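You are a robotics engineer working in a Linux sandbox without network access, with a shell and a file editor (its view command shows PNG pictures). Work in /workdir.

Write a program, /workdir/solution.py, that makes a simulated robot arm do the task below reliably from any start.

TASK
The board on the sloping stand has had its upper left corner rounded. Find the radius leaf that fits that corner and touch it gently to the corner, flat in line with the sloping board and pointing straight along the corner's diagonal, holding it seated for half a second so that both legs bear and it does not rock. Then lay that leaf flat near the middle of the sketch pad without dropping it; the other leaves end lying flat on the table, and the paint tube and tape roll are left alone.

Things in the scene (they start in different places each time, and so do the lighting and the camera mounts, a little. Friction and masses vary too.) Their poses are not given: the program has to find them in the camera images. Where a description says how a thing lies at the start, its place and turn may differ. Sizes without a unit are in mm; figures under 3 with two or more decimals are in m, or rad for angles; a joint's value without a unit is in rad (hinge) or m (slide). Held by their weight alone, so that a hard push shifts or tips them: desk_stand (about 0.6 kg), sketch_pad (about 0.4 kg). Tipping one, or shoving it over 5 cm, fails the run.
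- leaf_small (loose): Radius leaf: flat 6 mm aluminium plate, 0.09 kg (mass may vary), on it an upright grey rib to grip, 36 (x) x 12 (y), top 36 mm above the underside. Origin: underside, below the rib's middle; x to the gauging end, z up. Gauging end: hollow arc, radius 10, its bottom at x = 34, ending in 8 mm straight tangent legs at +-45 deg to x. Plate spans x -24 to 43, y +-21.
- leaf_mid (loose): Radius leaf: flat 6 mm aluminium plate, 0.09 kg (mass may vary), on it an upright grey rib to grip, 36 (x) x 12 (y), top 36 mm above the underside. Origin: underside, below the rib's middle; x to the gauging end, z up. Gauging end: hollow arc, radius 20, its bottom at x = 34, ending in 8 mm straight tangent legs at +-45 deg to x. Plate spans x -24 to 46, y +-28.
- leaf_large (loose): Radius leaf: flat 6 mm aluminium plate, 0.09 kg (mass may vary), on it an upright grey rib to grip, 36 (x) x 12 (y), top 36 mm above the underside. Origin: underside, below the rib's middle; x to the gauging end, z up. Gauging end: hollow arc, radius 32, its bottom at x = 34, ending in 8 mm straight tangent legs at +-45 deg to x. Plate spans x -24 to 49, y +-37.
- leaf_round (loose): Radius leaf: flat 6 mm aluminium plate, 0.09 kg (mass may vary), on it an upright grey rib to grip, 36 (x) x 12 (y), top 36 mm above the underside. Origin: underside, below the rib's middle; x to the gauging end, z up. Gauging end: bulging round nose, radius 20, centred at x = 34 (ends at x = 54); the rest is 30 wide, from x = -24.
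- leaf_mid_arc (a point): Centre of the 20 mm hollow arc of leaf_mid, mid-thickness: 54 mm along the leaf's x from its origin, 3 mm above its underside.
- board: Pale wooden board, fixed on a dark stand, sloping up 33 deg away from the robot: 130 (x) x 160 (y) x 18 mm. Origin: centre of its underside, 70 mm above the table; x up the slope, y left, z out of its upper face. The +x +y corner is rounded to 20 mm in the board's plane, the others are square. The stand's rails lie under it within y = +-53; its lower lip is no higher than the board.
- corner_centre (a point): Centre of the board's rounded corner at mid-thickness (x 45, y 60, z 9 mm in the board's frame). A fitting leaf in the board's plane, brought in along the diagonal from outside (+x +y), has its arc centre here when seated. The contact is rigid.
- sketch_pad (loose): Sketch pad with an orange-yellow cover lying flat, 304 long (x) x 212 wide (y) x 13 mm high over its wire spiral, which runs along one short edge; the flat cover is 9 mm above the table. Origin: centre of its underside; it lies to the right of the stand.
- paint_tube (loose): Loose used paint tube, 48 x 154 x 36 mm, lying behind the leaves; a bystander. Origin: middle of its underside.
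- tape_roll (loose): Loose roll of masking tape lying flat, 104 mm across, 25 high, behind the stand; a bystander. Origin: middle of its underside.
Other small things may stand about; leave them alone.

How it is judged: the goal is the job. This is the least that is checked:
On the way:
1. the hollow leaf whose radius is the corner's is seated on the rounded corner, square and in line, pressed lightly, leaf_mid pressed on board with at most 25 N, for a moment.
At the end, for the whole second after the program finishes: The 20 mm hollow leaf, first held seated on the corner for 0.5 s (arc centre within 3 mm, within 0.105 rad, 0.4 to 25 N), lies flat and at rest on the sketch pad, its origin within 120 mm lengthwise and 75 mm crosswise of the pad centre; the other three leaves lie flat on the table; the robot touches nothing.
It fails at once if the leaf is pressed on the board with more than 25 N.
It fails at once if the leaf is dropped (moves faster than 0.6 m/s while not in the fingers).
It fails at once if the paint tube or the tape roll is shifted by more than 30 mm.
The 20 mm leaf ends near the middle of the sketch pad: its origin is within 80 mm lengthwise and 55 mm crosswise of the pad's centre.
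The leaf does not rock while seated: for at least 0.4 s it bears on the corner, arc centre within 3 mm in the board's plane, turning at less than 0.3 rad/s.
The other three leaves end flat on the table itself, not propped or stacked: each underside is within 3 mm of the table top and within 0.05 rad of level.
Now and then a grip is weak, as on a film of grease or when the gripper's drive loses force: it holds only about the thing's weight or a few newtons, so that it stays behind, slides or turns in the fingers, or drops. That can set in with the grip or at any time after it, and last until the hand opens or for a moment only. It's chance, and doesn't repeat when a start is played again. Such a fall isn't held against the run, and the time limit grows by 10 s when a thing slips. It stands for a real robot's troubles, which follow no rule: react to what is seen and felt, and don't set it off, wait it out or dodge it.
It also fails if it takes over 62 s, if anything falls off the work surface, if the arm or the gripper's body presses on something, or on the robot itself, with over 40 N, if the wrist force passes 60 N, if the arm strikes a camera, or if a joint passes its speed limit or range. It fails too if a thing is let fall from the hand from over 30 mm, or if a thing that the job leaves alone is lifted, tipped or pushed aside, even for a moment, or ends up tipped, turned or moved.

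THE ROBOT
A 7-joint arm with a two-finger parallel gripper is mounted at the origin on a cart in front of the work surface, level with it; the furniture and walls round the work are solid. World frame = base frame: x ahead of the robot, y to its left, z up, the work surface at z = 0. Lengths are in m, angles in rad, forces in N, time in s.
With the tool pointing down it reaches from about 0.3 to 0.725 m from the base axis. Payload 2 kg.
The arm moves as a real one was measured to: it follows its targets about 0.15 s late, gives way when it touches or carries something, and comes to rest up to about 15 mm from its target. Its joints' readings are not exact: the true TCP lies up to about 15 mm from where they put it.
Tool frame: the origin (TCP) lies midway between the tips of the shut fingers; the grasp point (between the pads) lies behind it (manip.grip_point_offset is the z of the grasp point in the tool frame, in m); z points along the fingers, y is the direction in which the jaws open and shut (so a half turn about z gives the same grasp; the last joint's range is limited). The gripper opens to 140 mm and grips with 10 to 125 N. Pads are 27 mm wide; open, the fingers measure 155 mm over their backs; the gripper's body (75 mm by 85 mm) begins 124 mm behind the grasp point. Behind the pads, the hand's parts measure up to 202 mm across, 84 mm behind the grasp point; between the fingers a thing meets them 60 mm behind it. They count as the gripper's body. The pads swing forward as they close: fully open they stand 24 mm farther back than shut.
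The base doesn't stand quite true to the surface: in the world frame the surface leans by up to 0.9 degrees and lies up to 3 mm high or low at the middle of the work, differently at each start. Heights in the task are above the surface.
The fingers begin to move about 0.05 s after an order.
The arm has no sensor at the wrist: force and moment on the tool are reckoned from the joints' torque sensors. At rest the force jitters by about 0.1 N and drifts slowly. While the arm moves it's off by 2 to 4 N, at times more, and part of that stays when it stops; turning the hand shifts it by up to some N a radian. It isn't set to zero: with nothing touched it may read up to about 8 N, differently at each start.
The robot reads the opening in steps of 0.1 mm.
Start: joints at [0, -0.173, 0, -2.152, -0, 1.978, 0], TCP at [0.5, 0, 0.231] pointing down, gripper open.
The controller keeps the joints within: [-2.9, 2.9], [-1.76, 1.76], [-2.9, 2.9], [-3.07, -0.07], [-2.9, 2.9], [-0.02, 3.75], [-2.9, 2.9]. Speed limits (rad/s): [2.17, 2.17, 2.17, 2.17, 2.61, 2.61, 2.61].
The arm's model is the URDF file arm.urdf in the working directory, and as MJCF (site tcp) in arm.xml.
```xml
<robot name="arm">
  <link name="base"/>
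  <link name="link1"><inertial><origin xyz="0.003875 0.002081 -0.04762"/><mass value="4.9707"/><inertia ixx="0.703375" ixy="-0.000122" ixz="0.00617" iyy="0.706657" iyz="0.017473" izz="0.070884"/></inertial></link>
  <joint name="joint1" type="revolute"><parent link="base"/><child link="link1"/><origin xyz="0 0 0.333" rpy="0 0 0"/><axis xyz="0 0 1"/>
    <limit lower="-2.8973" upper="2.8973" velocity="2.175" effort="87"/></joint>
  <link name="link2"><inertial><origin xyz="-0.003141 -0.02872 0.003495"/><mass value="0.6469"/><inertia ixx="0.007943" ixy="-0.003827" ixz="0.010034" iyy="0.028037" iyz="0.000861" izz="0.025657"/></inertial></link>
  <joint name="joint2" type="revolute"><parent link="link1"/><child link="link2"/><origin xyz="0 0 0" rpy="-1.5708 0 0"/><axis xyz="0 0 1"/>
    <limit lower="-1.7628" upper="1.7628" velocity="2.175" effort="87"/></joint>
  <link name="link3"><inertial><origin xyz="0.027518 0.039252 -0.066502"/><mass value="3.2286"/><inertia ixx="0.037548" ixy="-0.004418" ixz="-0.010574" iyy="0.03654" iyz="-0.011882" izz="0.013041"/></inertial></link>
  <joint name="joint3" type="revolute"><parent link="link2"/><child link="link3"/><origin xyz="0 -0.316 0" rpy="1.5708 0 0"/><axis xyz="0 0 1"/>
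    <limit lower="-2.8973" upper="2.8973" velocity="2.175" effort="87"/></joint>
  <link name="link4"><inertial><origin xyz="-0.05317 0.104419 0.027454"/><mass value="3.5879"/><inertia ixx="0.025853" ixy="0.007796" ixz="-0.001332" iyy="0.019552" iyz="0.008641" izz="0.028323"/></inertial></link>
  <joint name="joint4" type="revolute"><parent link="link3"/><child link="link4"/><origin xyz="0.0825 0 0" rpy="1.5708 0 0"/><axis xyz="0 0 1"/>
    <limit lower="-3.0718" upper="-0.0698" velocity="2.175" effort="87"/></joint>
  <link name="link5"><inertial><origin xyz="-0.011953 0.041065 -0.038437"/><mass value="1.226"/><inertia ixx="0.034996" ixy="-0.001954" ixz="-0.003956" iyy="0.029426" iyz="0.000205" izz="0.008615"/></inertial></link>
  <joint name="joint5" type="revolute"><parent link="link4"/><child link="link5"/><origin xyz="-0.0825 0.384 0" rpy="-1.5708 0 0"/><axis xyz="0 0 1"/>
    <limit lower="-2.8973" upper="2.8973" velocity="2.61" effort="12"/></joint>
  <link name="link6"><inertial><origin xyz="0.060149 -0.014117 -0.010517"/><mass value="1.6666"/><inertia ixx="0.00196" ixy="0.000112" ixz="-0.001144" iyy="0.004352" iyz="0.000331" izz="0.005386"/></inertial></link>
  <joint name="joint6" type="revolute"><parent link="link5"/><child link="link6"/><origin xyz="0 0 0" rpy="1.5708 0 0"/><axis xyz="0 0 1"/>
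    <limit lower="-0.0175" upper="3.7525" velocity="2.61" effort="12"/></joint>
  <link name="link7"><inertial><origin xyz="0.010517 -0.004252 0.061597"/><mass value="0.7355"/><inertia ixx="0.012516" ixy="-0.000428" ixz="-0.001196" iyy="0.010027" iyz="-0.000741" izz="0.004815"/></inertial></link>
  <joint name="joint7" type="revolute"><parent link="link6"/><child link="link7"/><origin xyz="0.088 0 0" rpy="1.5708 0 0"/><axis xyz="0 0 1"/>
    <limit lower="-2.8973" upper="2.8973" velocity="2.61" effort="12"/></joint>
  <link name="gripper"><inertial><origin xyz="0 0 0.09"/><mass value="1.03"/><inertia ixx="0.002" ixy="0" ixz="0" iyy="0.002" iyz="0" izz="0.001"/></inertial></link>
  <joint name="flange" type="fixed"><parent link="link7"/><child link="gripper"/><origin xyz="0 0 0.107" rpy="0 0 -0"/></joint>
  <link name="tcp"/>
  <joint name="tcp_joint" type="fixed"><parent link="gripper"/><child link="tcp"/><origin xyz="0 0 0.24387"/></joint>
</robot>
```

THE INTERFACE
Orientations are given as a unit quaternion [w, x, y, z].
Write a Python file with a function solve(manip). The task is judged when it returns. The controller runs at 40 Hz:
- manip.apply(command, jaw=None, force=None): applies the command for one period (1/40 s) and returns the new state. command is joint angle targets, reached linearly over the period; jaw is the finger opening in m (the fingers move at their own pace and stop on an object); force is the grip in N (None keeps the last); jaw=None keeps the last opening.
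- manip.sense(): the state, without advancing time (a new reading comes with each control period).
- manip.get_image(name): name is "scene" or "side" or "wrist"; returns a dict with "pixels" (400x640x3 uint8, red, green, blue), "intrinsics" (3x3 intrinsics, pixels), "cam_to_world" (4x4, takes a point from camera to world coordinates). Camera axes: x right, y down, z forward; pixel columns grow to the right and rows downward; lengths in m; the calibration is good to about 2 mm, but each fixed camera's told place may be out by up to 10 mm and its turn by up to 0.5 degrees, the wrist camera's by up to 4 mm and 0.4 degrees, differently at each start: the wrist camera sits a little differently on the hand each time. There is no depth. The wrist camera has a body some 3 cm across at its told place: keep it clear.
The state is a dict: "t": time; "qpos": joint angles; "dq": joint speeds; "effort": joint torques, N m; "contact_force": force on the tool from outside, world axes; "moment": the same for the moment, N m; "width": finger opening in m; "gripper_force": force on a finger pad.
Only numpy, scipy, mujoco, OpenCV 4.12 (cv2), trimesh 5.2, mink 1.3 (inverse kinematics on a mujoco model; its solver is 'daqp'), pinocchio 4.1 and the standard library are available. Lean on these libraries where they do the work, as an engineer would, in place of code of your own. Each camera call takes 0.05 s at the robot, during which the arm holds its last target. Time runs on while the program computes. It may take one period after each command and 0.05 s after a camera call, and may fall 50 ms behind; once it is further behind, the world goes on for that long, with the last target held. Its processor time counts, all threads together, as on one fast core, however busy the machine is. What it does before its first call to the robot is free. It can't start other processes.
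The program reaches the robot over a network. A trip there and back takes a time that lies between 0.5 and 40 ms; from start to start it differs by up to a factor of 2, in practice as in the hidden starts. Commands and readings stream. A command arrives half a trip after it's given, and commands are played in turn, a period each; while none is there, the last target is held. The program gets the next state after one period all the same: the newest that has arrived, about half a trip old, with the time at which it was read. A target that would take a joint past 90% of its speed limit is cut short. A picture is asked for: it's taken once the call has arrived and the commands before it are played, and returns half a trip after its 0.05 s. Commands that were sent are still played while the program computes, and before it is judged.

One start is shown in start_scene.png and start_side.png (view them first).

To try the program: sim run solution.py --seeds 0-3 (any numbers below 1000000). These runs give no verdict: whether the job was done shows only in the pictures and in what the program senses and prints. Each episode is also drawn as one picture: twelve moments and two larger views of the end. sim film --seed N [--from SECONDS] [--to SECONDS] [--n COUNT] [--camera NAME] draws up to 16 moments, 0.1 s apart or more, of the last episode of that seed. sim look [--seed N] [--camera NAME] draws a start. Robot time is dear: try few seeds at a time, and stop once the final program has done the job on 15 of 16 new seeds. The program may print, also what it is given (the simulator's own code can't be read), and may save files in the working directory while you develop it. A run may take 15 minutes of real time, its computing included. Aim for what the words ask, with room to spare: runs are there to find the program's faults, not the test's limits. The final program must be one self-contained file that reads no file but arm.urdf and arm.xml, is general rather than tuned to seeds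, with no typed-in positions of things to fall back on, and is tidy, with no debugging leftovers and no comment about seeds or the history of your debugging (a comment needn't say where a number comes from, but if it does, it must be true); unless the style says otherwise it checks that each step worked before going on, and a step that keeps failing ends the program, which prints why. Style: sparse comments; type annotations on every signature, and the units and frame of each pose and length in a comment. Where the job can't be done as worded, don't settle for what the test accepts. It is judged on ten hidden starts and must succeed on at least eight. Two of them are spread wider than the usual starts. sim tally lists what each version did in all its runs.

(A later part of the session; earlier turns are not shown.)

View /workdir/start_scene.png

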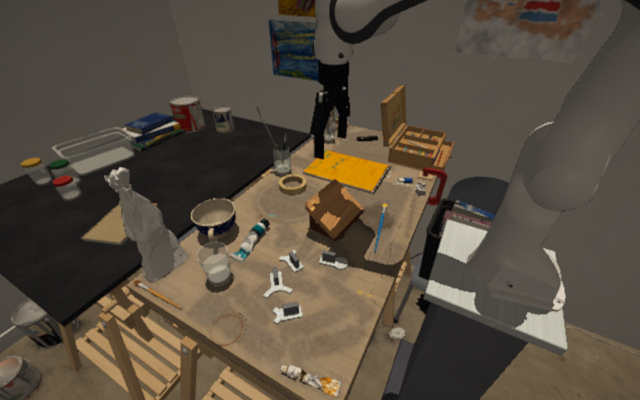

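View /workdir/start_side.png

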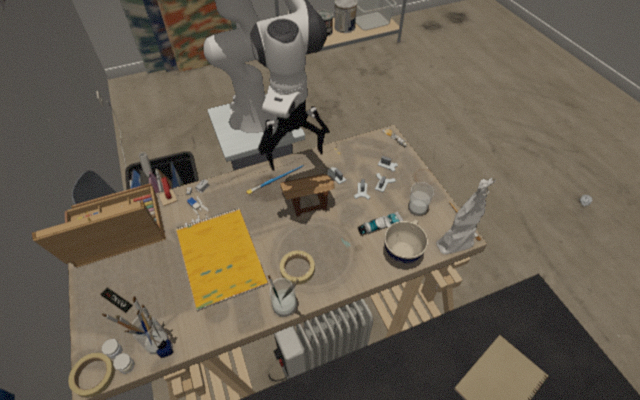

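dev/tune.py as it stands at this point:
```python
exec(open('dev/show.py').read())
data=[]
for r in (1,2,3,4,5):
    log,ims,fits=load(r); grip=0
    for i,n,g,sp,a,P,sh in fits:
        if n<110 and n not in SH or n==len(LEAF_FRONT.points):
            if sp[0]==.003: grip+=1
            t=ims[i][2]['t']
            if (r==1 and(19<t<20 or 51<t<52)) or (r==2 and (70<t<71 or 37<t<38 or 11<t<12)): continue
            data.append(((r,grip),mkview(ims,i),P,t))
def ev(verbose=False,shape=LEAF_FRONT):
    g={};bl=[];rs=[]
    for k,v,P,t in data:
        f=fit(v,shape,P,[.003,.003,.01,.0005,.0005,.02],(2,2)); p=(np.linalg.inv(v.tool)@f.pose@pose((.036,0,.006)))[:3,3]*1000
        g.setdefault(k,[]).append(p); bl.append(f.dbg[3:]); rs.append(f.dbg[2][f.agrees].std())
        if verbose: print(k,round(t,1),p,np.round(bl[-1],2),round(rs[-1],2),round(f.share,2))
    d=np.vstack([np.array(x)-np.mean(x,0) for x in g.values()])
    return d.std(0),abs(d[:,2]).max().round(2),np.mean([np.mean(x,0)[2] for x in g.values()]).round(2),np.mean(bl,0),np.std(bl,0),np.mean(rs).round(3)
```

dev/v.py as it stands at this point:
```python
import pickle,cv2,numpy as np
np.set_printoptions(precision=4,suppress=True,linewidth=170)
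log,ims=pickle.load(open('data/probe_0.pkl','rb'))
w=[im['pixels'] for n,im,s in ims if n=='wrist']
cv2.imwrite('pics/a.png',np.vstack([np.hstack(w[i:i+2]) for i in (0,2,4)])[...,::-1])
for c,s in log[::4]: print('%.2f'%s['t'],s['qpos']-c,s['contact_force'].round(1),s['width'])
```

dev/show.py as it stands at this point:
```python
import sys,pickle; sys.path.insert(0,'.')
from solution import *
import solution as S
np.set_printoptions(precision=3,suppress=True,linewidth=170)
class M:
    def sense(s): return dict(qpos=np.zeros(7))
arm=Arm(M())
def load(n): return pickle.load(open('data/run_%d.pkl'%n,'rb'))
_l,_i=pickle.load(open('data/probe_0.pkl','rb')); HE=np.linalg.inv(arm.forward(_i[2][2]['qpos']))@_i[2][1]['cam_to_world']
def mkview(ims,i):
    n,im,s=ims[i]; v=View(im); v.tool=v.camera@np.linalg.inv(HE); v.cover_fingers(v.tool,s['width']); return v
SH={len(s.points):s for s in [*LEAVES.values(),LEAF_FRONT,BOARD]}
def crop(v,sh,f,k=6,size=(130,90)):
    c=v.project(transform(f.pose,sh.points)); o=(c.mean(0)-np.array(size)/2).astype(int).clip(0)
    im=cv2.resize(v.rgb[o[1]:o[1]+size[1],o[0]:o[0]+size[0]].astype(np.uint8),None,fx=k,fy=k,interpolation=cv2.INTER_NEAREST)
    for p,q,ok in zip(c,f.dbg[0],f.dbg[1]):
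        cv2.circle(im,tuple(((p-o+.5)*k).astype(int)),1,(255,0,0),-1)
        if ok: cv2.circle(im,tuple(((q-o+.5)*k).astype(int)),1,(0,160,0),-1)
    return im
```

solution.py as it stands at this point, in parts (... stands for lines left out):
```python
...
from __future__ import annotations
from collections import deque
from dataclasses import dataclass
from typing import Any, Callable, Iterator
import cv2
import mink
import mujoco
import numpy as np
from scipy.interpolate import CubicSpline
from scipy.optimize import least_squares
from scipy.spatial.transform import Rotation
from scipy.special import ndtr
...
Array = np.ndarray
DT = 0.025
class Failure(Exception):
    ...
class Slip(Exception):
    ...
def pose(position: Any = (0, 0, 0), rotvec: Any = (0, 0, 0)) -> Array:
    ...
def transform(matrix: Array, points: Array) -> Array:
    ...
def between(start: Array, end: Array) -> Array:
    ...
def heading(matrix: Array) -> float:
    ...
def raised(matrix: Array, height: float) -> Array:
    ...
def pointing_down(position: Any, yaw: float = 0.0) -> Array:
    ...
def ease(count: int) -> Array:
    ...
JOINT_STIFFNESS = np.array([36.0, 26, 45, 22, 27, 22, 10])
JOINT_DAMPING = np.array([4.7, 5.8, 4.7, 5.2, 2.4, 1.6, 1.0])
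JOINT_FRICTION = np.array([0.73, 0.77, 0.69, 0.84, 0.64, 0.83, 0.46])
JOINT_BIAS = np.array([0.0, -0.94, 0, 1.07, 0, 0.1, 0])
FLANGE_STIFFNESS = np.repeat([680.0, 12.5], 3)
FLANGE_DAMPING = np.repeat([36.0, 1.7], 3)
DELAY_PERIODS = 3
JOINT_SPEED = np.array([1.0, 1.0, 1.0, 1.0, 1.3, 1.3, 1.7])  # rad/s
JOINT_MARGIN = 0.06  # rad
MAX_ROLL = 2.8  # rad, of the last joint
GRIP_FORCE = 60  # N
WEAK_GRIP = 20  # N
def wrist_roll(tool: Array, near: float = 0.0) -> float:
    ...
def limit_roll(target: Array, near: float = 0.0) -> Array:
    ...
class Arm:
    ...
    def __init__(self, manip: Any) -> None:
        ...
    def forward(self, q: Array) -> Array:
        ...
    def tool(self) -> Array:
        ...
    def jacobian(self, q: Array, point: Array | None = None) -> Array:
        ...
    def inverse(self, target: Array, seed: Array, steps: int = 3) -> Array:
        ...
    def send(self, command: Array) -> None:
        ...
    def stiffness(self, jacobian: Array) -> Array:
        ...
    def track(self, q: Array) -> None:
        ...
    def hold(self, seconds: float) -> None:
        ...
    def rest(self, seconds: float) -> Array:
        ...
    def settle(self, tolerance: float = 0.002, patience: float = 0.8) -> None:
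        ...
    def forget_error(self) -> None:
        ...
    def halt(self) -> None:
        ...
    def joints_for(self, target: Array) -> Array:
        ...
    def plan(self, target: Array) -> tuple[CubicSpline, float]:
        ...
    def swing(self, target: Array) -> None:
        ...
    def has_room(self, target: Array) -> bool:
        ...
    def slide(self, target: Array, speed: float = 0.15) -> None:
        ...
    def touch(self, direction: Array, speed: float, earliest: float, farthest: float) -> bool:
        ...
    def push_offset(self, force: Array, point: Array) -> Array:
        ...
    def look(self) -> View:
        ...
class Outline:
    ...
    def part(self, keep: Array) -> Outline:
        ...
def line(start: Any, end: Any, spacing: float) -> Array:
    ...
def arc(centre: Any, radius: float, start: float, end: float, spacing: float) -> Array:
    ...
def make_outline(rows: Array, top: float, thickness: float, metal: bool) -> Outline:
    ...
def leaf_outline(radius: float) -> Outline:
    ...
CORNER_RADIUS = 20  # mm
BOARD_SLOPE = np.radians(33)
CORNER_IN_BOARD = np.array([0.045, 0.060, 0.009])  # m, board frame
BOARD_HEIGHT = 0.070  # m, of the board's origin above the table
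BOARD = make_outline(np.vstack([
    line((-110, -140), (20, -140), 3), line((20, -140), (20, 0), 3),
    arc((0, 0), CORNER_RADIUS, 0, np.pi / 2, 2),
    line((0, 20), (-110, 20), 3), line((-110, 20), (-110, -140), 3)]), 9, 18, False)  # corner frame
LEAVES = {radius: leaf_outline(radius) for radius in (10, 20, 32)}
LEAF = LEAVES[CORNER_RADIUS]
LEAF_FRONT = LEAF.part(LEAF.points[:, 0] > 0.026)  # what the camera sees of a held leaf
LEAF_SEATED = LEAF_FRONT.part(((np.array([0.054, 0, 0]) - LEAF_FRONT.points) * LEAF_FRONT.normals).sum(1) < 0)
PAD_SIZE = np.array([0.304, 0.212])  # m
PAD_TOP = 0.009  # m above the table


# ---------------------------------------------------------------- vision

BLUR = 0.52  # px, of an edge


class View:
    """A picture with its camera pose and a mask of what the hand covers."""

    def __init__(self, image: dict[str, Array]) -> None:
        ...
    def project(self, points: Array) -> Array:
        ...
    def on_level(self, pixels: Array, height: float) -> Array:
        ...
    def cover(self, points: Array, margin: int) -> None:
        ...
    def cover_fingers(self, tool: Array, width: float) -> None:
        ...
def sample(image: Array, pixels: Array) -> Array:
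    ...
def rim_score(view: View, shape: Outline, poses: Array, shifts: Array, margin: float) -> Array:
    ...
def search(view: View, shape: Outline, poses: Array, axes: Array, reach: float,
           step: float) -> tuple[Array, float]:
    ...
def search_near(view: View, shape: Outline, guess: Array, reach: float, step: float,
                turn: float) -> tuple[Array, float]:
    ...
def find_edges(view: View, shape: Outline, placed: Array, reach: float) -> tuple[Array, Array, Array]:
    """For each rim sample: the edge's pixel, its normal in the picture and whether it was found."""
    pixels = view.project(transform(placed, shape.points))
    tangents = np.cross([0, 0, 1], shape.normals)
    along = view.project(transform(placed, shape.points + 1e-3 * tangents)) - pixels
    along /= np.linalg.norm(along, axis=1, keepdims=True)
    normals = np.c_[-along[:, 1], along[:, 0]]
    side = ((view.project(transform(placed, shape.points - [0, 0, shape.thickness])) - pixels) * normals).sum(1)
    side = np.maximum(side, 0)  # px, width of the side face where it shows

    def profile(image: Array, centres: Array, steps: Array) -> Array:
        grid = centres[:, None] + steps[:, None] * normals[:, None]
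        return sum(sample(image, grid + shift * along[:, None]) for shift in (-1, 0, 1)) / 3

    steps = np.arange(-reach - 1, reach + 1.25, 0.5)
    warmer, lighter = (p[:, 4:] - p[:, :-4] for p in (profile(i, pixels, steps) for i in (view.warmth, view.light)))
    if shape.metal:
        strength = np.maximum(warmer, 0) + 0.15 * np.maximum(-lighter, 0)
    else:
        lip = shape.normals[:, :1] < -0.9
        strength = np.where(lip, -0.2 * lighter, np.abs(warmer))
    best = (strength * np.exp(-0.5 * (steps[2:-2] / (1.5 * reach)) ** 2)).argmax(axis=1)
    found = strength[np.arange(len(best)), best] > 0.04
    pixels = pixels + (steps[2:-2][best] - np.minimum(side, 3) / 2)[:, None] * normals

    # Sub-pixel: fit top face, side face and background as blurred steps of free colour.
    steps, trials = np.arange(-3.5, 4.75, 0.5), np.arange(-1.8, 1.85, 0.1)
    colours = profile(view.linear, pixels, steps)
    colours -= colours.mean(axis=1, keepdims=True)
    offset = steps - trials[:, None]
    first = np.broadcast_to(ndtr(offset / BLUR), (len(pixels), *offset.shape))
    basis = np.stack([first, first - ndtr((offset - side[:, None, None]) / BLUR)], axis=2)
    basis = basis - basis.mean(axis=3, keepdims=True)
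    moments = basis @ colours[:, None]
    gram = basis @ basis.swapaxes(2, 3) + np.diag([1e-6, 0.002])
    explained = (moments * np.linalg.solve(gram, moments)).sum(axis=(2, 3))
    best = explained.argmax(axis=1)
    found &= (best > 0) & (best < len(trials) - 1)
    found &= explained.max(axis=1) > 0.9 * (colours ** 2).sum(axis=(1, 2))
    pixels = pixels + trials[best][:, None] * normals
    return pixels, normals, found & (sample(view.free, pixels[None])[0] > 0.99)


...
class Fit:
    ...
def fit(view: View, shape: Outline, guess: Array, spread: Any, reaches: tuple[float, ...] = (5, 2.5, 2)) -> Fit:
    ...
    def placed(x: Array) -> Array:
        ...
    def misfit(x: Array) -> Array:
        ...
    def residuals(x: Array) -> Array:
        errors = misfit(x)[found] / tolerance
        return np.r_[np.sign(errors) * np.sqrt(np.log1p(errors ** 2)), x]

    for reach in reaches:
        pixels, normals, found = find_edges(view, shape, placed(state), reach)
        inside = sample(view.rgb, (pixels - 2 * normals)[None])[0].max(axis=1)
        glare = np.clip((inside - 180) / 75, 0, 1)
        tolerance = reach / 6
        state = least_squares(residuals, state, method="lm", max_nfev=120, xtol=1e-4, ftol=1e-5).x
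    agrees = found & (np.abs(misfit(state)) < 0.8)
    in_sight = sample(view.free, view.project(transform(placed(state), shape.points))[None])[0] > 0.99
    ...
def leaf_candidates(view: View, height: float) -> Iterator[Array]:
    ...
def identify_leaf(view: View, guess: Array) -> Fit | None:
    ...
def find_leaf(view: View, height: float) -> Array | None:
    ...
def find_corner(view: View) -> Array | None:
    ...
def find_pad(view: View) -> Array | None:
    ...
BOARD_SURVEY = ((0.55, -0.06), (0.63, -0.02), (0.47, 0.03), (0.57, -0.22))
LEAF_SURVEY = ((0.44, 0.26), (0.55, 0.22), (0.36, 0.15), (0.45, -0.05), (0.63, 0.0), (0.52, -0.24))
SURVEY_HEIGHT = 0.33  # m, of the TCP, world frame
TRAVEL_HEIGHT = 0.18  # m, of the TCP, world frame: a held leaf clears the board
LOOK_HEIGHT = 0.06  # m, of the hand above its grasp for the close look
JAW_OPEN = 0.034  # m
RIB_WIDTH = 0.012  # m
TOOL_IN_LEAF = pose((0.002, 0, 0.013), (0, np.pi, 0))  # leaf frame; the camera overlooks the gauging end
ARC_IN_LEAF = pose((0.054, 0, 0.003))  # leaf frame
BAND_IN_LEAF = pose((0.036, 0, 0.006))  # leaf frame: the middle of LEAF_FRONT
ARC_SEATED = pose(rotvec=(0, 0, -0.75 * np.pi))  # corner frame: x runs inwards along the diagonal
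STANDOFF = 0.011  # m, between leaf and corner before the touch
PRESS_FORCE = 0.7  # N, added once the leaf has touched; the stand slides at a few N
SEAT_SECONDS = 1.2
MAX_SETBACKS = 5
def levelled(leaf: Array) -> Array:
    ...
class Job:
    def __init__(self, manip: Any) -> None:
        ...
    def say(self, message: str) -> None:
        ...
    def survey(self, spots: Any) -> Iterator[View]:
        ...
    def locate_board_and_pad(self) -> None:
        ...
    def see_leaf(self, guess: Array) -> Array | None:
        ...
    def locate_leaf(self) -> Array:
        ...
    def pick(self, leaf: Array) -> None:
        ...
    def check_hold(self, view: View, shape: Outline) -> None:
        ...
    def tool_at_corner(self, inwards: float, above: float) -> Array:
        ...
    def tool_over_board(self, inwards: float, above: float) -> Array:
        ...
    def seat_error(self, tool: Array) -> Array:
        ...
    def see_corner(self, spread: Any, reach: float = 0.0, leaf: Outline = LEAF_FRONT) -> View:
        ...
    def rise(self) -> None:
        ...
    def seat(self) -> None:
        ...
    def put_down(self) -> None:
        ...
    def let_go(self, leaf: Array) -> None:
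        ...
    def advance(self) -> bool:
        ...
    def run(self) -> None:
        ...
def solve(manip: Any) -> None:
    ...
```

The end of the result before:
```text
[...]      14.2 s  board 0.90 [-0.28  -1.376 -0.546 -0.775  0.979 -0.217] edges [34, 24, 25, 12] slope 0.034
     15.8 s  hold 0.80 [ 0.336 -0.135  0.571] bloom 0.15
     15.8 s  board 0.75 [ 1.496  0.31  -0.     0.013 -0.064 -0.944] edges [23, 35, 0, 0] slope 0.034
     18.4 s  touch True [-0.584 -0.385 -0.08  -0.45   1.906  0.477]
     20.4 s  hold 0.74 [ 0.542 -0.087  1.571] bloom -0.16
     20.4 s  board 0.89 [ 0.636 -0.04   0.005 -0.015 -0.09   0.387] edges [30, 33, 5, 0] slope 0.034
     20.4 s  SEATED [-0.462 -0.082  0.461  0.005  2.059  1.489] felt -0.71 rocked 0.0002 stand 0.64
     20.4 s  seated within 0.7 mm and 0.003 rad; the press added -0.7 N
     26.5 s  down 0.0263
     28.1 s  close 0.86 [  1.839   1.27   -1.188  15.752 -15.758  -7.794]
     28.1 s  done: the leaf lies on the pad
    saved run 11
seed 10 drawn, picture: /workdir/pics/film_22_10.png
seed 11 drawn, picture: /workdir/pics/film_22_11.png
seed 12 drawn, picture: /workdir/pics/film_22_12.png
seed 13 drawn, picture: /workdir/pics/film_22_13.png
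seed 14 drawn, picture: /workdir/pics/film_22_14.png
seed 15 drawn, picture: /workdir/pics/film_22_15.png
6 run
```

```bash
cd /workdir; sed -i 's/LEAF_FRONT,BOARD\]/LEAF_FRONT,LEAF_SEATED,BOARD]/' dev/show.py; python - <<'E'
exec(open('dev/show.py').read())
out=[]
for r,t in((8,9.6),(8,13.4),(8,14.9),(11,15.8),(11,20.4),(6,17.6),(9,15.5),(9,20.6),(9,32.6)):
    log,ims,fits=load(r)
    i,n,g,sp,a,P,sh=[f for f in fits if abs(ims[f[0]][2]['t']-t)<.15][0]
    v=mkview(ims,i); f=fit(v,SH[n],g,sp,*a); out.append(crop(v,SH[n],f,5,(128,80)))
cv2.imwrite('pics/a.png',np.vstack([np.hstack(out[i:i+3]) for i in(0,3,6)])[...,::-1])
out=[]
for r,t in((6,11.5),(6,13.1),(11,14.2),(11,15.8),(9,39.6),(10,13.1)):
    log,ims,fits=load(r)
    i,n,g,sp,a,P,sh=[f for f in fits if abs(ims[f[0]][2]['t']-t)<.15][1]
    L=[f for f in fits if abs(ims[f[0]][2]['t']-t)<.15][0][5]
    v=mkview(ims,i); v.cover(transform(L,LEAF.points),6); f=fit(v,SH[n],g,sp,*a)
    im=cv2.resize(v.rgb[:230,100:540].astype(np.uint8),None,fx=2,fy=2)
    for q,ok,ag in zip(f.dbg[0],f.dbg[1],f.agrees): cv2.circle(im,tuple(((q-[100,0]+.25)*2).astype(int)),2,(0,200,0) if ag else (255,0,0) if ok else (0,0,255),-1)
    out.append(im)
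cv2.imwrite('pics/b.png',np.vstack([np.hstack(out[i:i+2]) for i in(0,2,4)])[...,::-1])
for r,t0,t1 in((11,17.6,19.6),(9,17.3,19.3)):
  log,ims,fits=load(r); T0=arm.forward([s for c,s in log if s['t']>t1][0]['qpos'])
  for c,s in log[::3]:
    if t0<s['t']<t1: print('%.2f'%s['t'],s['width'],round(s['gripper_force'],1),s['contact_force']@(T0[:3,:3]*[-1,1,-1]),between(T0,arm.forward(s['qpos']))[:3]*1000*[-1,1,-1])
E
```

View /workdir/pics/a.png

View /workdir/pics/b.png

```text
17.65 0.009039 60.1 [ 1.402 -0.522  0.505] [-3.172 -0.045 -0.63 ]
17.73 0.009039 60.1 [ 1.151 -0.126  0.211] [-2.833 -0.092 -0.667]
17.80 0.009039 60.1 [ 0.943 -0.795  0.205] [-2.46  -0.104 -0.706]
17.88 0.009039 60.1 [ 0.425 -1.263  0.664] [-2.075 -0.115 -0.73 ]
17.95 0.009039 60.1 [ 0.414 -0.53   0.585] [-1.685 -0.082 -0.707]
18.02 0.009039 60.1 [-0.556 -0.988  1.382] [-1.274 -0.02  -0.653]
18.10 0.009039 60.1 [-0.404 -0.035  2.081] [-0.907  0.013 -0.548]
18.18 0.009039 60.1 [-0.104  0.49   2.91 ] [-0.793 -0.005 -0.414]
18.25 0.009039 60.1 [-0.384  0.536  2.367] [-0.635 -0.167 -0.319]
18.32 0.009039 60.1 [-0.778  0.599  1.652] [-0.579 -0.206 -0.224]
18.40 0.009039 60.1 [-0.742  0.185  0.874] [-0.591 -0.22  -0.154]
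18.48 0.009039 60.1 [-1.193  0.092  1.535] [-0.554 -0.239 -0.141]
18.55 0.009039 60.1 [-1.147  0.086  1.326] [-0.546 -0.218 -0.128]
18.62 0.009039 60.1 [-1.096  0.072  1.069] [-0.566 -0.23  -0.116]
18.70 0.009039 60.1 [-1.073 -0.023  1.22 ] [-0.566 -0.193 -0.112]
18.77 0.009039 60.1 [-1.072 -0.026  1.264] [-0.579 -0.211 -0.114]
18.85 0.009039 60.1 [-1.399 -0.059  1.189] [-0.521 -0.213 -0.121]
18.93 0.009039 60.1 [-1.618 -0.116  1.593] [-0.509 -0.23  -0.123]
19.00 0.009039 60.1 [-1.089  0.035  1.911] [-0.42  -0.187 -0.114]
19.07 0.009039 60.1 [-0.49  -0.593  1.629] [-0.239 -0.119 -0.077]
19.15 0.009039 60.1 [-0.389 -0.385  1.232] [-0.092 -0.051 -0.04 ]
19.23 0.009039 60.1 [-0.344 -0.492  1.067] [-0.008 -0.026 -0.016]
19.30 0.009039 60.1 [-0.148 -0.59   1.208] [ 0.002 -0.033 -0.009]
19.38 0.009039 60.1 [-0.299 -0.638  1.407] [-0.009 -0.027 -0.003]
19.45 0.009039 60.1 [-0.294 -0.761  1.22 ] [ 0.019 -0.016 -0.007]
19.52 0.009039 60.1 [-0.356 -0.866  1.22 ] [ 0.002 -0.03  -0.001]
17.32 0.008908000000000001 65.2 [-2.927 -1.23  -0.163] [-6.859 -0.692 -0.4  ]
17.40 0.008908000000000001 65.2 [-2.514 -0.399  0.065] [-6.614 -0.688 -0.357]
17.48 0.008908000000000001 65.2 [-2.304 -0.752 -0.522] [-6.317 -0.697 -0.269]
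17.55 0.008908000000000001 65.3 [-2.429 -1.943 -0.571] [-6.053 -0.709 -0.209]
17.62 0.008908000000000001 65.3 [-3.285 -1.636 -1.099] [-5.939 -0.784 -0.143]
17.70 0.008908000000000001 65.3 [-3.564 -1.573 -0.362] [-5.754 -0.912 -0.154]
17.77 0.008908000000000001 65.3 [-3.686 -1.671 -1.03 ] [-5.716 -0.954 -0.122]
17.85 0.008908000000000001 65.3 [-4.109 -1.955 -1.45 ] [-5.707 -0.931 -0.096]
17.93 0.008908000000000001 65.3 [-3.46  -1.364 -0.769] [-5.683 -0.978 -0.087]
18.00 0.008908000000000001 65.3 [-3.857 -1.324 -0.556] [-5.64  -0.98   0.003]
18.07 0.008908000000000001 65.3 [-3.742 -1.824  0.409] [-5.259 -0.888  0.064]
18.15 0.008908000000000001 65.3 [-4.02  -2.164 -0.609] [-4.676 -0.69   0.187]
18.23 0.008908000000000001 65.4 [-4.46  -1.061 -0.838] [-4.055 -0.424  0.338]
18.30 0.008908000000000001 65.4 [-5.714 -1.495 -0.35 ] [-3.479 -0.175  0.442]
18.38 0.008908000000000001 65.4 [-5.99  -0.295  0.805] [-3.178 -0.053  0.416]
18.45 0.008908000000000001 65.4 [-6.199 -1.295  1.225] [-2.939  0.012  0.358]
18.52 0.008908000000000001 65.4 [-5.081 -0.36  -0.336] [-2.497  0.047  0.258]
18.60 0.008908000000000001 65.4 [-4.337 -1.491 -0.403] [-2.188  0.065  0.215]
18.68 0.008908000000000001 65.4 [-4.595 -0.663  1.55 ] [-1.814  0.069  0.19 ]
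18.75 0.008908000000000001 65.4 [-3.9   -0.973  0.51 ] [-1.538  0.101  0.228]
18.82 0.008908000000000001 65.4 [-3.79  -0.759  0.934] [-1.496  0.064  0.283]
18.90 0.008908000000000001 65.4 [-3.545 -1.004  1.093] [-1.415  0.099  0.275]
18.98 0.008908000000000001 65.4 [-3.674 -1.166  1.105] [-1.454  0.087  0.284]
19.05 0.008908000000000001 65.4 [-4.005 -0.932  1.379] [-1.435  0.078  0.285]
19.12 0.008908000000000001 65.4 [-4.364 -1.244  0.734] [-1.216  0.075  0.242]
19.20 0.008908000000000001 65.4 [-5.153 -1.979  1.082] [-0.679  0.063  0.154]
19.27 0.008908000000000001 65.4 [-5.888 -1.396  1.204] [-0.181  0.05   0.055]
```

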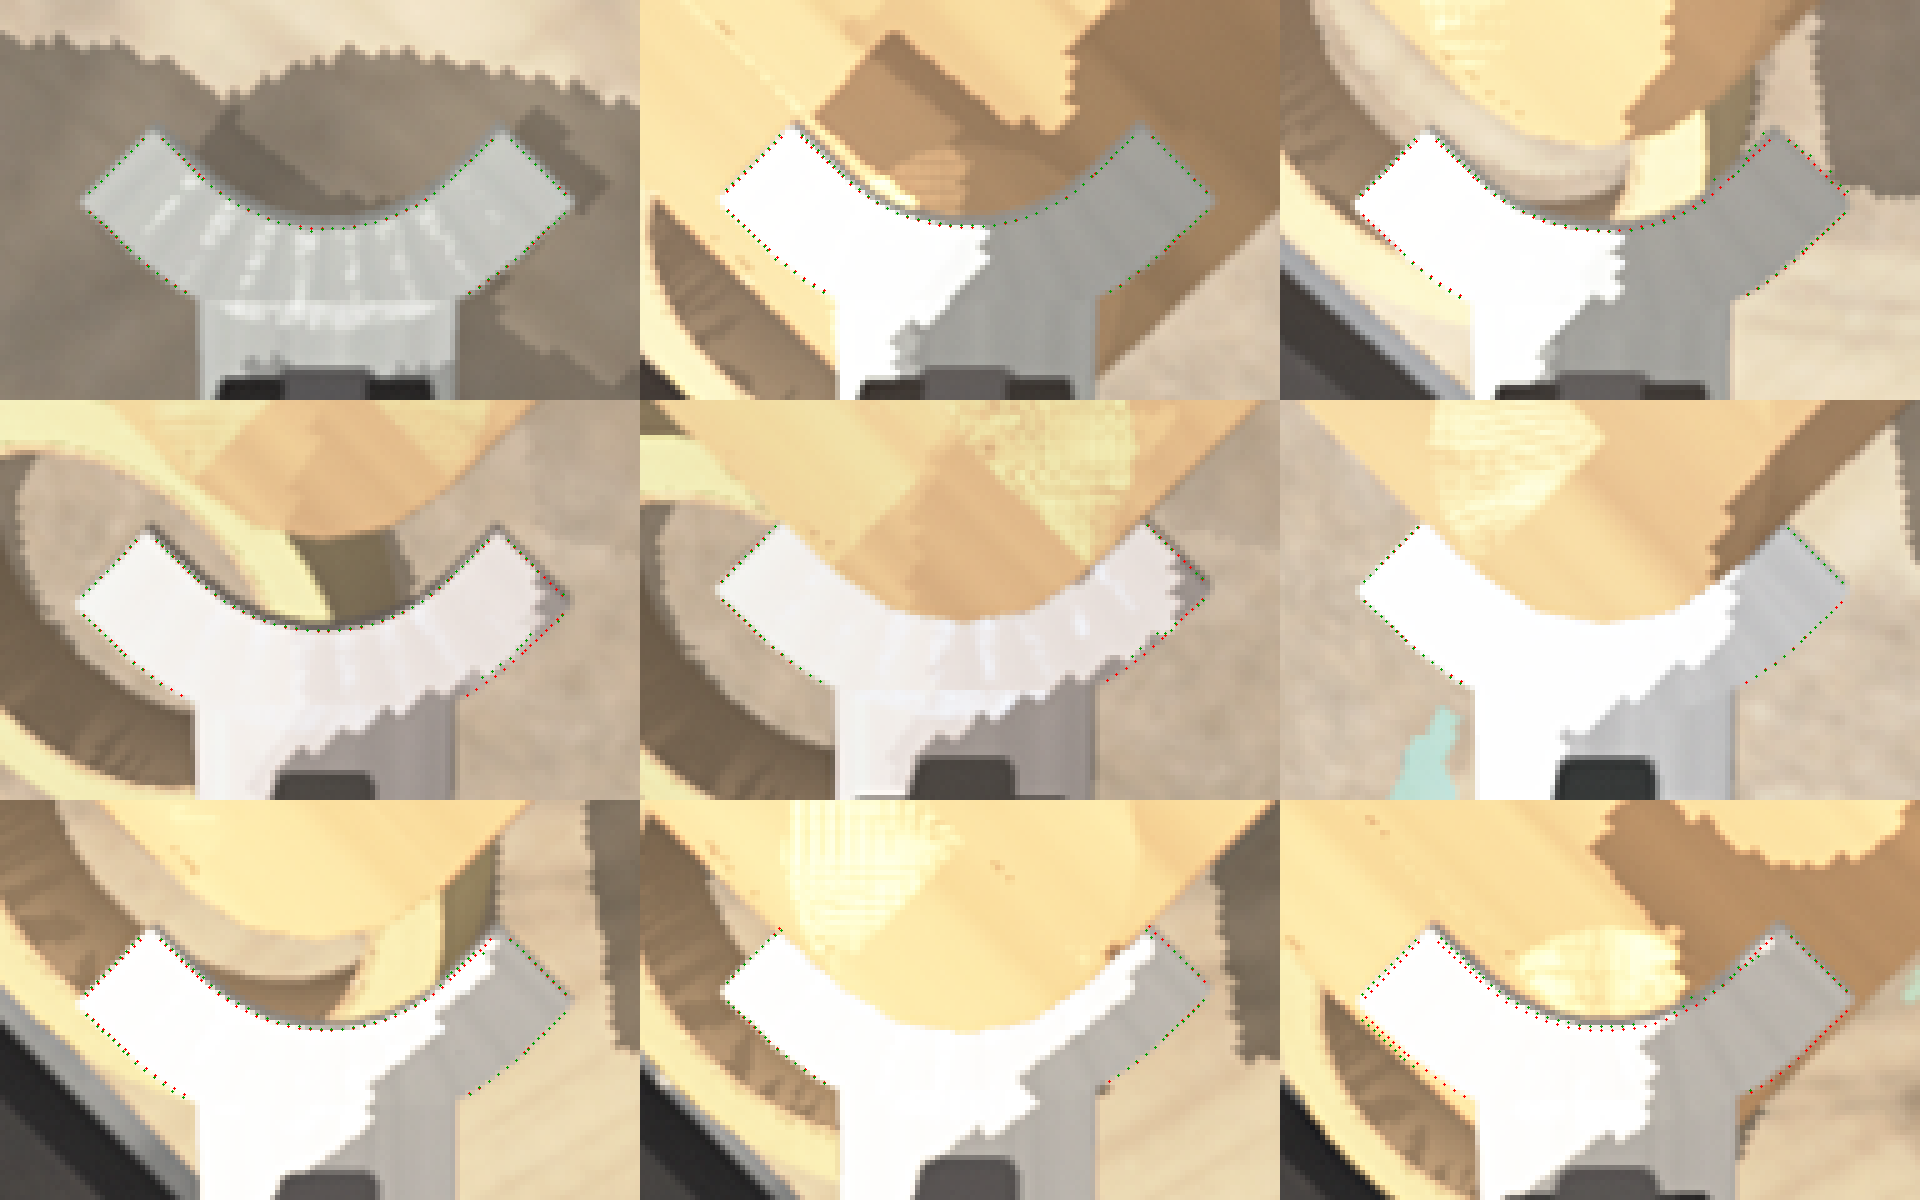

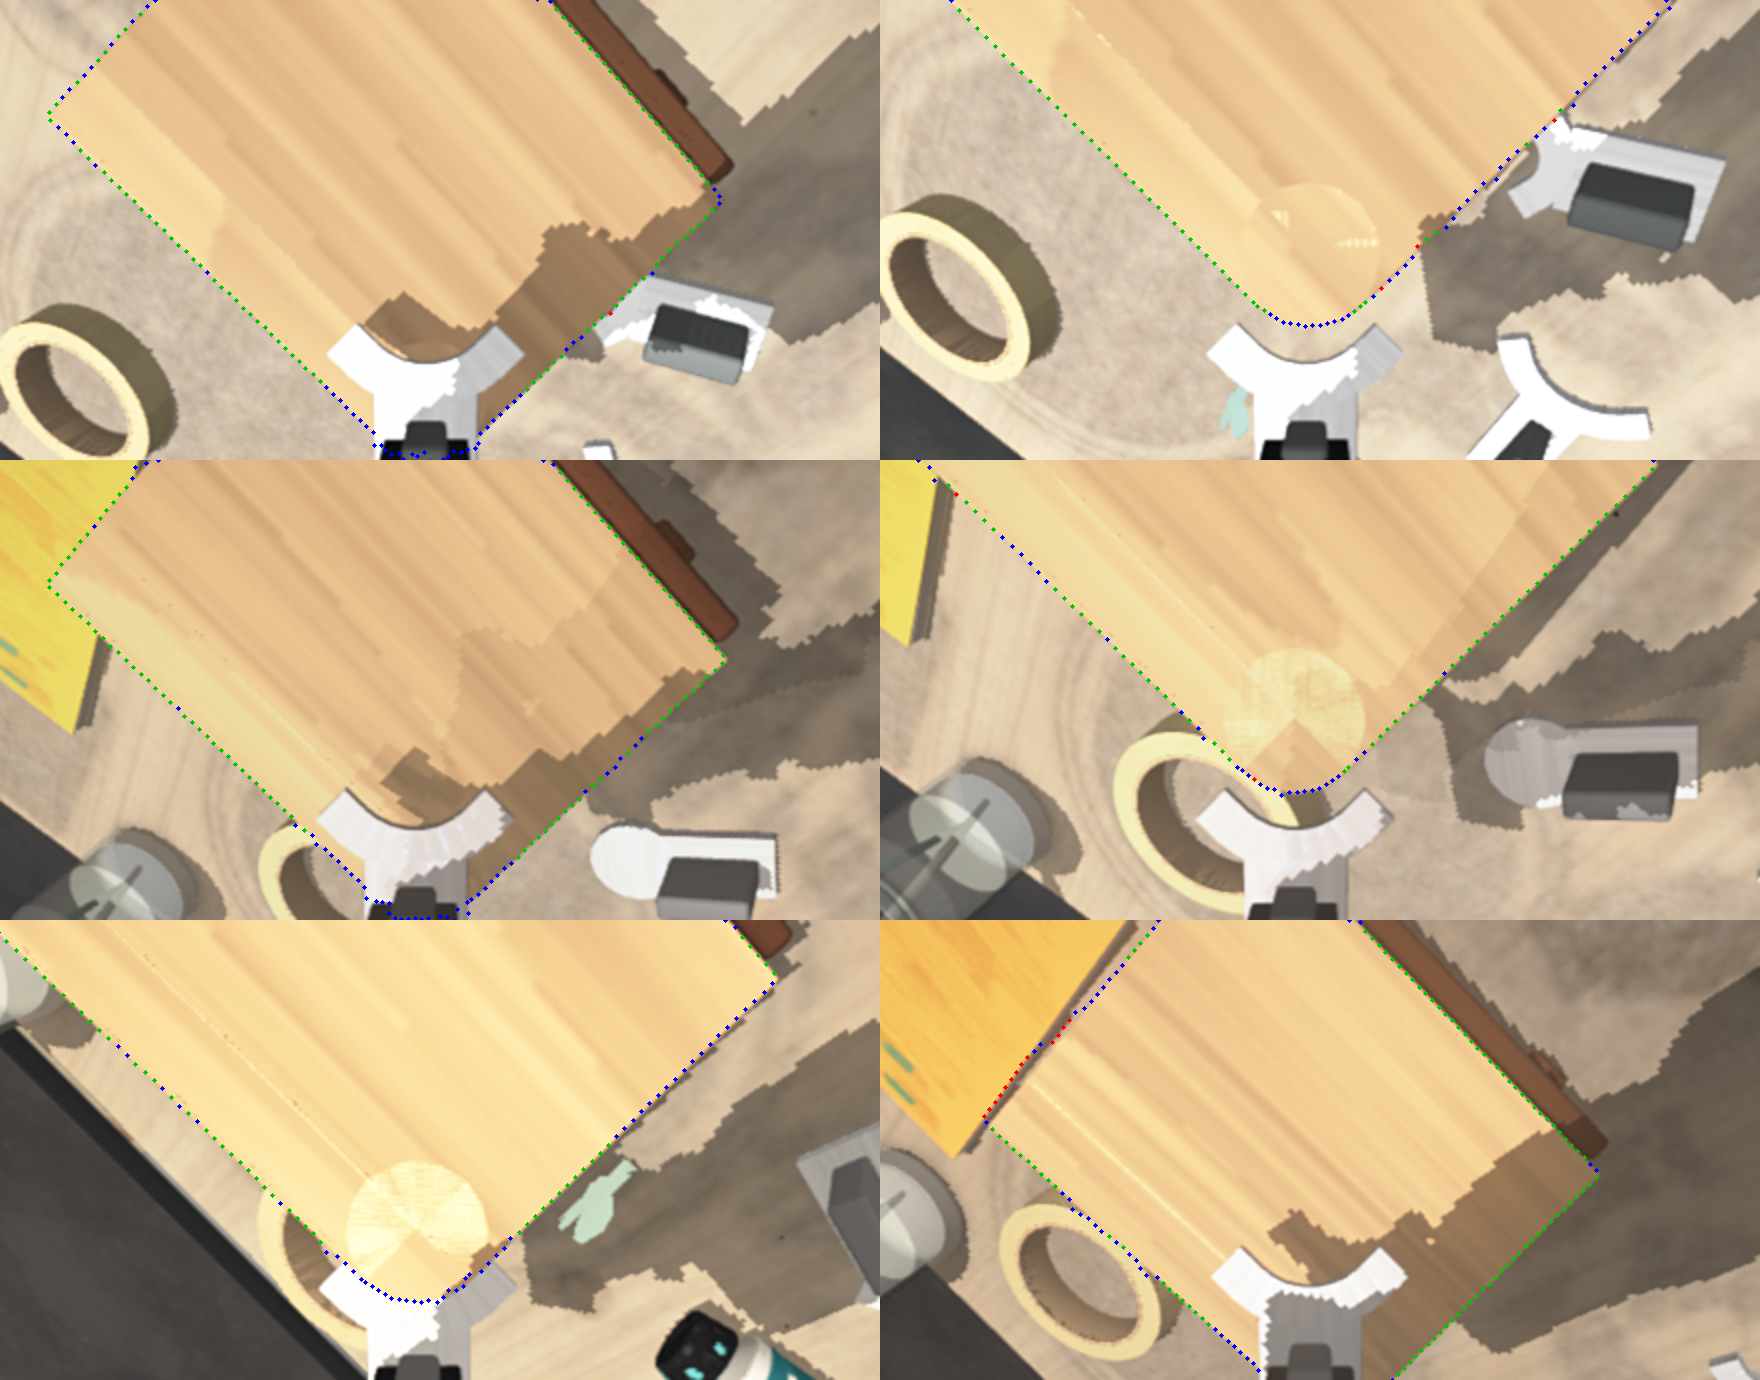

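```bash
cd /workdir; python - <<'E'
exec(open('dev/show.py').read())
for r in range(12):
    log,ims,fits=load(r); prev=None
    ev=[]
    for k in range(1,len(log)):
        s,p=log[k][1],log[k-1][1]
        if p['gripper_force']>40 and s['width']<.013 and abs(s['gripper_force']-p['gripper_force'])>1.0 and all(log[j][1]['gripper_force']>40 for j in range(k-4,k)):
            if log[min(k+6,len(log)-1)][1]['width']<.014: print(r,round(s['t'],2),[round(x[1]['gripper_force']) for x in log[k-1:k+14]])
    # slowest progress in the free part of the touch
    T=[ims[f[0]][2]['t'] for f in fits if f[1]==len(BOARD.points) and f[3][2]<1e-4]
    for t in T[::2] if r>2 else []:
        P=np.array([arm.forward(s['qpos'])[:3,3] for c,s in log if t+.35<s['t']<t+2.6]); u=P[-1]-P[0]; u/=np.linalg.norm(u); x=(P-P[0])@u
        print('   ',r,'progress',np.round((x[6:]-x[:-6])[::3]/(.005*.15),1))
E
python - <<'E'
exec(open('dev/ed.py').read())
sub(("        glare = np.clip((inside - 180) / 75, 0, 1)\n","        glare = np.clip((inside - 180) / 75, 0, 1)\n        beyond = sample(view.linear, (pixels + 1.5 * normals)[None])[0].min(axis=1)\n        weight = 1/(1+PP['w']*np.clip((inside - 235) / 20, 0, 1)*(PP['w0']+beyond))\n        glare = glare*(1+PP['b']*beyond*np.clip((inside - 235) / 20, 0, 1))\n"),
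("errors = misfit(x)[found] / tolerance\n        return np.r_[np.sign(errors)","errors = misfit(x)[found] / tolerance\n        return np.r_[weight[found]*np.sign(errors)"),
("np.arange(-3.5, 4.75, 0.5), np","np.arange(-PP['i'], PP['o']+.25, 0.5), np"),("> 0.9 * (colours","> PP['x'] * (colours"),
("BLUR = 0.52","PP=dict(w=0,w0=.2,b=0,i=3.5,o=4.5,x=.9)\nBLUR = 0.52"))
E
cat > dev/tune.py <<'E'
exec(open('dev/show.py').read())
data=[];bd=[]
for r in range(1,12):
    log,ims,fits=load(r); grip=0
    for i,n,g,sp,a,P,sh in fits:
        t=ims[i][2]['t']
        if n==len(BOARD.points):
            v=mkview(ims,i); v.cover(transform(L,LEAF.points),6); bd.append((r,t,v,P,sp,g,a))
        elif n<110 and n not in SH or n==len(LEAF_FRONT.points):
            L=P
            if sp[0]==.003: grip+=1
            if (r==1 and(19<t<20 or 51<t<52)) or (r==2 and (70<t<71 or 37<t<38 or 11<t<12)): continue
            data.append(((r,grip),mkview(ims,i),P,t))
        else: L=P
def ev(verbose=False,shape=LEAF_FRONT):
    g={};bl=[];rs=[]
    for k,v,P,t in data:
        f=fit(v,shape,P,[.003,.003,.01,.0005,.0005,.02],(2,2)); p=(np.linalg.inv(v.camera)@f.pose@pose((.036,0,.006)))[:3,3]*1000
        p=np.r_[p[:2]/p[2]*232,p[2]]
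        g.setdefault(k,[]).append(p); bl.append(f.dbg[3]); rs.append(f.dbg[2][f.agrees].std())
        if verbose: print(k,round(t,1),p-g[k][0],np.round(bl[-1],2),round(rs[-1],2),round(f.share,2))
    d=np.vstack([np.array(x)[1:]-x[0] for x in g.values()])
    return d.mean(0),d.std(0),abs(d).max(0),np.mean([x[0][2] for x in g.values()]).round(2),np.mean(rs).round(3)
E
python - <<'E'
exec(open('dev/tune.py').read())
print(len(data),len(bd)); P0=dict(S.PP)
for p in ({},dict(b=2),dict(b=5),dict(w=3),dict(w=8),dict(b=2,w=3),dict(b=4,w=5,w0=0),dict(i=2.5,o=3.5),dict(i=2.5,o=3.5,x=.8),dict(i=3,o=3,x=.8),dict(x=.97)):
    S.PP.update(P0); S.PP.update(p); print(p,ev())
for p in ({},dict(x=.75),dict(i=2.5,o=3.5),dict(i=3,o=3,x=.8),dict(i=2.5,o=2.5,x=.85)):
    S.PP.update(P0); S.PP.update(p); F=[fit(v,BOARD,g,sp,*a) for r,t,v,P,sp,g,a in bd]; print(p,np.mean([f.share for f in F]),np.min([f.share for f in F]),np.mean([f.dbg[2][f.agrees].std() for f in F]),np.abs([between(b[3],f.pose)[:3]*1000 for b,f in zip(bd,F)]).max(0))
E
```

```text
0 10.02 [61, 26, 12, 8, 7, 7, 6, 6, 65, 65, 65, 65, 65, 65, 65]
1 56.8 [61, 62, 61, 61, 61, 61, 61, 61, 16, 0, 0, 0, 0, 0, 0]
1 56.83 [62, 61, 61, 61, 61, 61, 61, 16, 0, 0, 0, 0, 0, 0, 0]
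2 10.5 [61, 44, 18, 11, 9, 8, 58, 65, 65, 65, 65, 65, 65, 65, 65]
2 10.53 [44, 18, 11, 9, 8, 58, 65, 65, 65, 65, 65, 65, 65, 65, 65]
2 29.95 [61, 63, 61, 61, 61, 61, 61, 61, 61, 0, 0, 0, 0, 0, 0]
2 29.98 [63, 61, 61, 61, 61, 61, 61, 61, 0, 0, 0, 0, 0, 0, 0]
2 34.61 [61, 29, 13, 8, 8, 65, 65, 65, 65, 65, 65, 65, 65, 65, 65]
2 75.42 [61, 62, 61, 61, 61, 61, 61, 61, 61, 0, 0, 0, 0, 0, 0]
2 75.45 [62, 61, 61, 61, 61, 61, 61, 61, 0, 0, 0, 0, 0, 0, 0]
3 33.58 [61, 62, 61, 61, 61, 61, 61, 61, 61, 0, 0, 0, 0, 0, 0]
3 33.6 [62, 61, 61, 61, 61, 61, 61, 61, 0, 0, 0, 0, 0, 0, 0]
    3 progress [0.8 1.1 1.1 1.1 1.1 1.1 1.1 1.  1.  1.1 1.1 1.1 1.  1.  1.  1.  1.  1.  1.  1.  1.  1.  1.  1.  1.  0.8 0.5 0.3]
4 7.4 [62, 44, 17, 7, 2, 2, 2, 2, 2, 2, 2, 2, 2, 2, 2]
4 7.42 [44, 17, 7, 2, 2, 2, 2, 2, 2, 2, 2, 2, 2, 2, 2]
    4 progress [0.9 1.2 1.2 1.1 0.9 0.8 0.8 0.7 0.7 0.9 1.4 1.6 1.1 0.8 1.  1.3 1.4 1.2 0.9 1.  1.3 1.2 0.6 0.4 0.8 0.8 0.6 0.5]
5 12.33 [61, 28, 19, 17, 15, 15, 15, 15, 15, 15, 15, 15, 15, 15, 15]
    5 progress [0.3 0.6 0.7 0.9 1.1 1.2 1.3 1.2 1.1 1.  1.1 1.1 1.1 1.1 1.  0.9 1.  1.1 1.  1.  0.9 0.9 1.1 1.1 1.  0.8 0.4 0.3]
    6 progress [0.6 1.  1.2 1.1 1.2 1.2 1.1 1.  1.  1.  1.  1.  1.  1.  1.  1.  1.  1.  1.  1.  0.9 1.  1.  1.1 0.8 0.5 0.4 0.2]
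    7 progress [0.4 0.8 1.1 1.1 1.  1.  0.9 1.  1.  0.9 1.1 1.1 1.  1.1 1.1 1.  1.  1.  1.  1.  1.  1.  1.  1.  1.  0.7 0.5 0.4]
8 38.64 [61, 63, 61, 61, 61, 61, 61, 61, 61, 62, 62, 61, 61, 61, 61]
8 38.67 [63, 61, 61, 61, 61, 61, 61, 61, 62, 62, 61, 61, 61, 61, 61]
    8 progress [0.3 0.5 0.6 0.9 1.2 1.3 1.3 1.2 1.  1.  0.8 0.6 0.9 1.4 1.5 1.1 0.8 1.  1.3 1.4 1.2 0.9 0.8 0.8 1.  1.2 0.8 0.5]
9 15.55 [61, 65, 65, 65, 65, 65, 65, 65, 65, 65, 65, 65, 65, 65, 65]
9 28.7 [61, 62, 61, 61, 61, 61, 61, 61, 61, 61, 61, 61, 61, 61, 61]
9 44.24 [61, 64, 61, 61, 62, 62, 62, 62, 62, 62, 62, 61, 61, 61, 61]
9 44.27 [64, 61, 61, 62, 62, 62, 62, 62, 62, 62, 61, 61, 61, 61, 61]
    9 progress [0.6 1.2 1.4 1.4 1.2 1.1 1.2 1.  0.8 1.1 1.4 1.4 0.9 0.7 1.1 1.3 1.4 1.3 0.9 0.8 0.9 0.6 0.3 0.4 0.2 0.  0.1 0.3]
    9 progress [-4.  -0.7  0.4  0.1  0.9  2.5  3.1  2.1  1.3  2.4  8.6 21.3 37.5 53.9 68.3 79.5 87.8 93.1 94.9 92.1 85.3 75.3 62.8 48.9 34.1 19.9  7.9  0.8]
    10 progress [1.  1.3 1.3 1.2 1.1 1.  1.  0.9 0.9 1.1 1.2 0.9 0.7 0.9 1.2 1.1 1.  0.8 0.9 1.2 1.2 1.  0.8 0.8 0.7 0.4 0.  0. ]
    11 progress [0.6 0.9 1.  1.  1.  1.1 1.1 1.  1.  0.9 0.9 1.  1.  0.9 1.  1.  0.9 0.9 1.  1.  1.  1.  1.  1.  0.6 0.4 0.3 0.1]
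99 56
{} (array([ 0.075, -0.036, -0.346]), array([0.107, 0.086, 0.579]), array([0.327, 0.342, 2.887]), np.float64(235.22), np.float64(0.112))
{'b': 2} (array([ 0.077, -0.039, -0.347]), array([0.107, 0.091, 0.582]), array([0.301, 0.361, 2.878]), np.float64(235.26), np.float64(0.112))
{'b': 5} (array([ 0.078, -0.041, -0.343]), array([0.107, 0.096, 0.598]), array([0.272, 0.374, 2.818]), np.float64(235.3), np.float64(0.113))
{'w': 3} (array([ 0.078, -0.043, -0.344]), array([0.11 , 0.085, 0.633]), array([0.344, 0.328, 3.105]), np.float64(235.11), np.float64(0.118))
{'w': 8} (array([ 0.087, -0.044, -0.259]), array([0.115, 0.109, 0.585]), array([0.335, 0.63 , 1.59 ]), np.float64(235.0), np.float64(0.135))
{'b': 2, 'w': 3} (array([ 0.081, -0.038, -0.327]), array([0.111, 0.088, 0.614]), array([0.312, 0.326, 3.073]), np.float64(235.17), np.float64(0.116))
{'b': 4, 'w': 5, 'w0': 0} (array([ 0.085, -0.037, -0.338]), array([0.113, 0.089, 0.652]), array([0.307, 0.295, 3.484]), np.float64(235.21), np.float64(0.116))
{'i': 2.5, 'o': 3.5} (array([ 0.078, -0.038, -0.345]), array([0.103, 0.08 , 0.605]), array([0.35 , 0.353, 3.106]), np.float64(235.28), np.float64(0.112))
{'i': 2.5, 'o': 3.5, 'x': 0.8} (array([ 0.078, -0.034, -0.341]), array([0.103, 0.089, 0.611]), array([0.34 , 0.372, 3.172]), np.float64(235.27), np.float64(0.116))
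{'i': 3, 'o': 3, 'x': 0.8} (array([ 0.08 , -0.033, -0.324]), array([0.101, 0.088, 0.616]), array([0.333, 0.383, 3.457]), np.float64(235.27), np.float64(0.112))
{'x': 0.97} (array([ 0.073, -0.04 , -0.334]), array([0.105, 0.076, 0.53 ]), array([0.324, 0.285, 2.137]), np.float64(235.23), np.float64(0.102))
{} 0.8386686864614668 0.5921052631578947 0.1665957462367717 [0.121 0.138 1.188]
{'x': 0.75} 0.9110110112240809 0.6447368421052632 0.18430437786988982 [0.131 0.136 1.096]
{'i': 2.5, 'o': 3.5} 0.8503709083415097 0.5657894736842105 0.16194542471165205 [0.12  0.16  1.076]
{'i': 3, 'o': 3, 'x': 0.8} 0.916781177459397 0.618421052631579 0.17551237469305545 [0.118 0.165 1.048]
{'i': 2.5, 'o': 2.5, 'x': 0.85} 0.9027293176421954 0.618421052631579 0.16853145765710423 [0.125 0.169 1.071]
```

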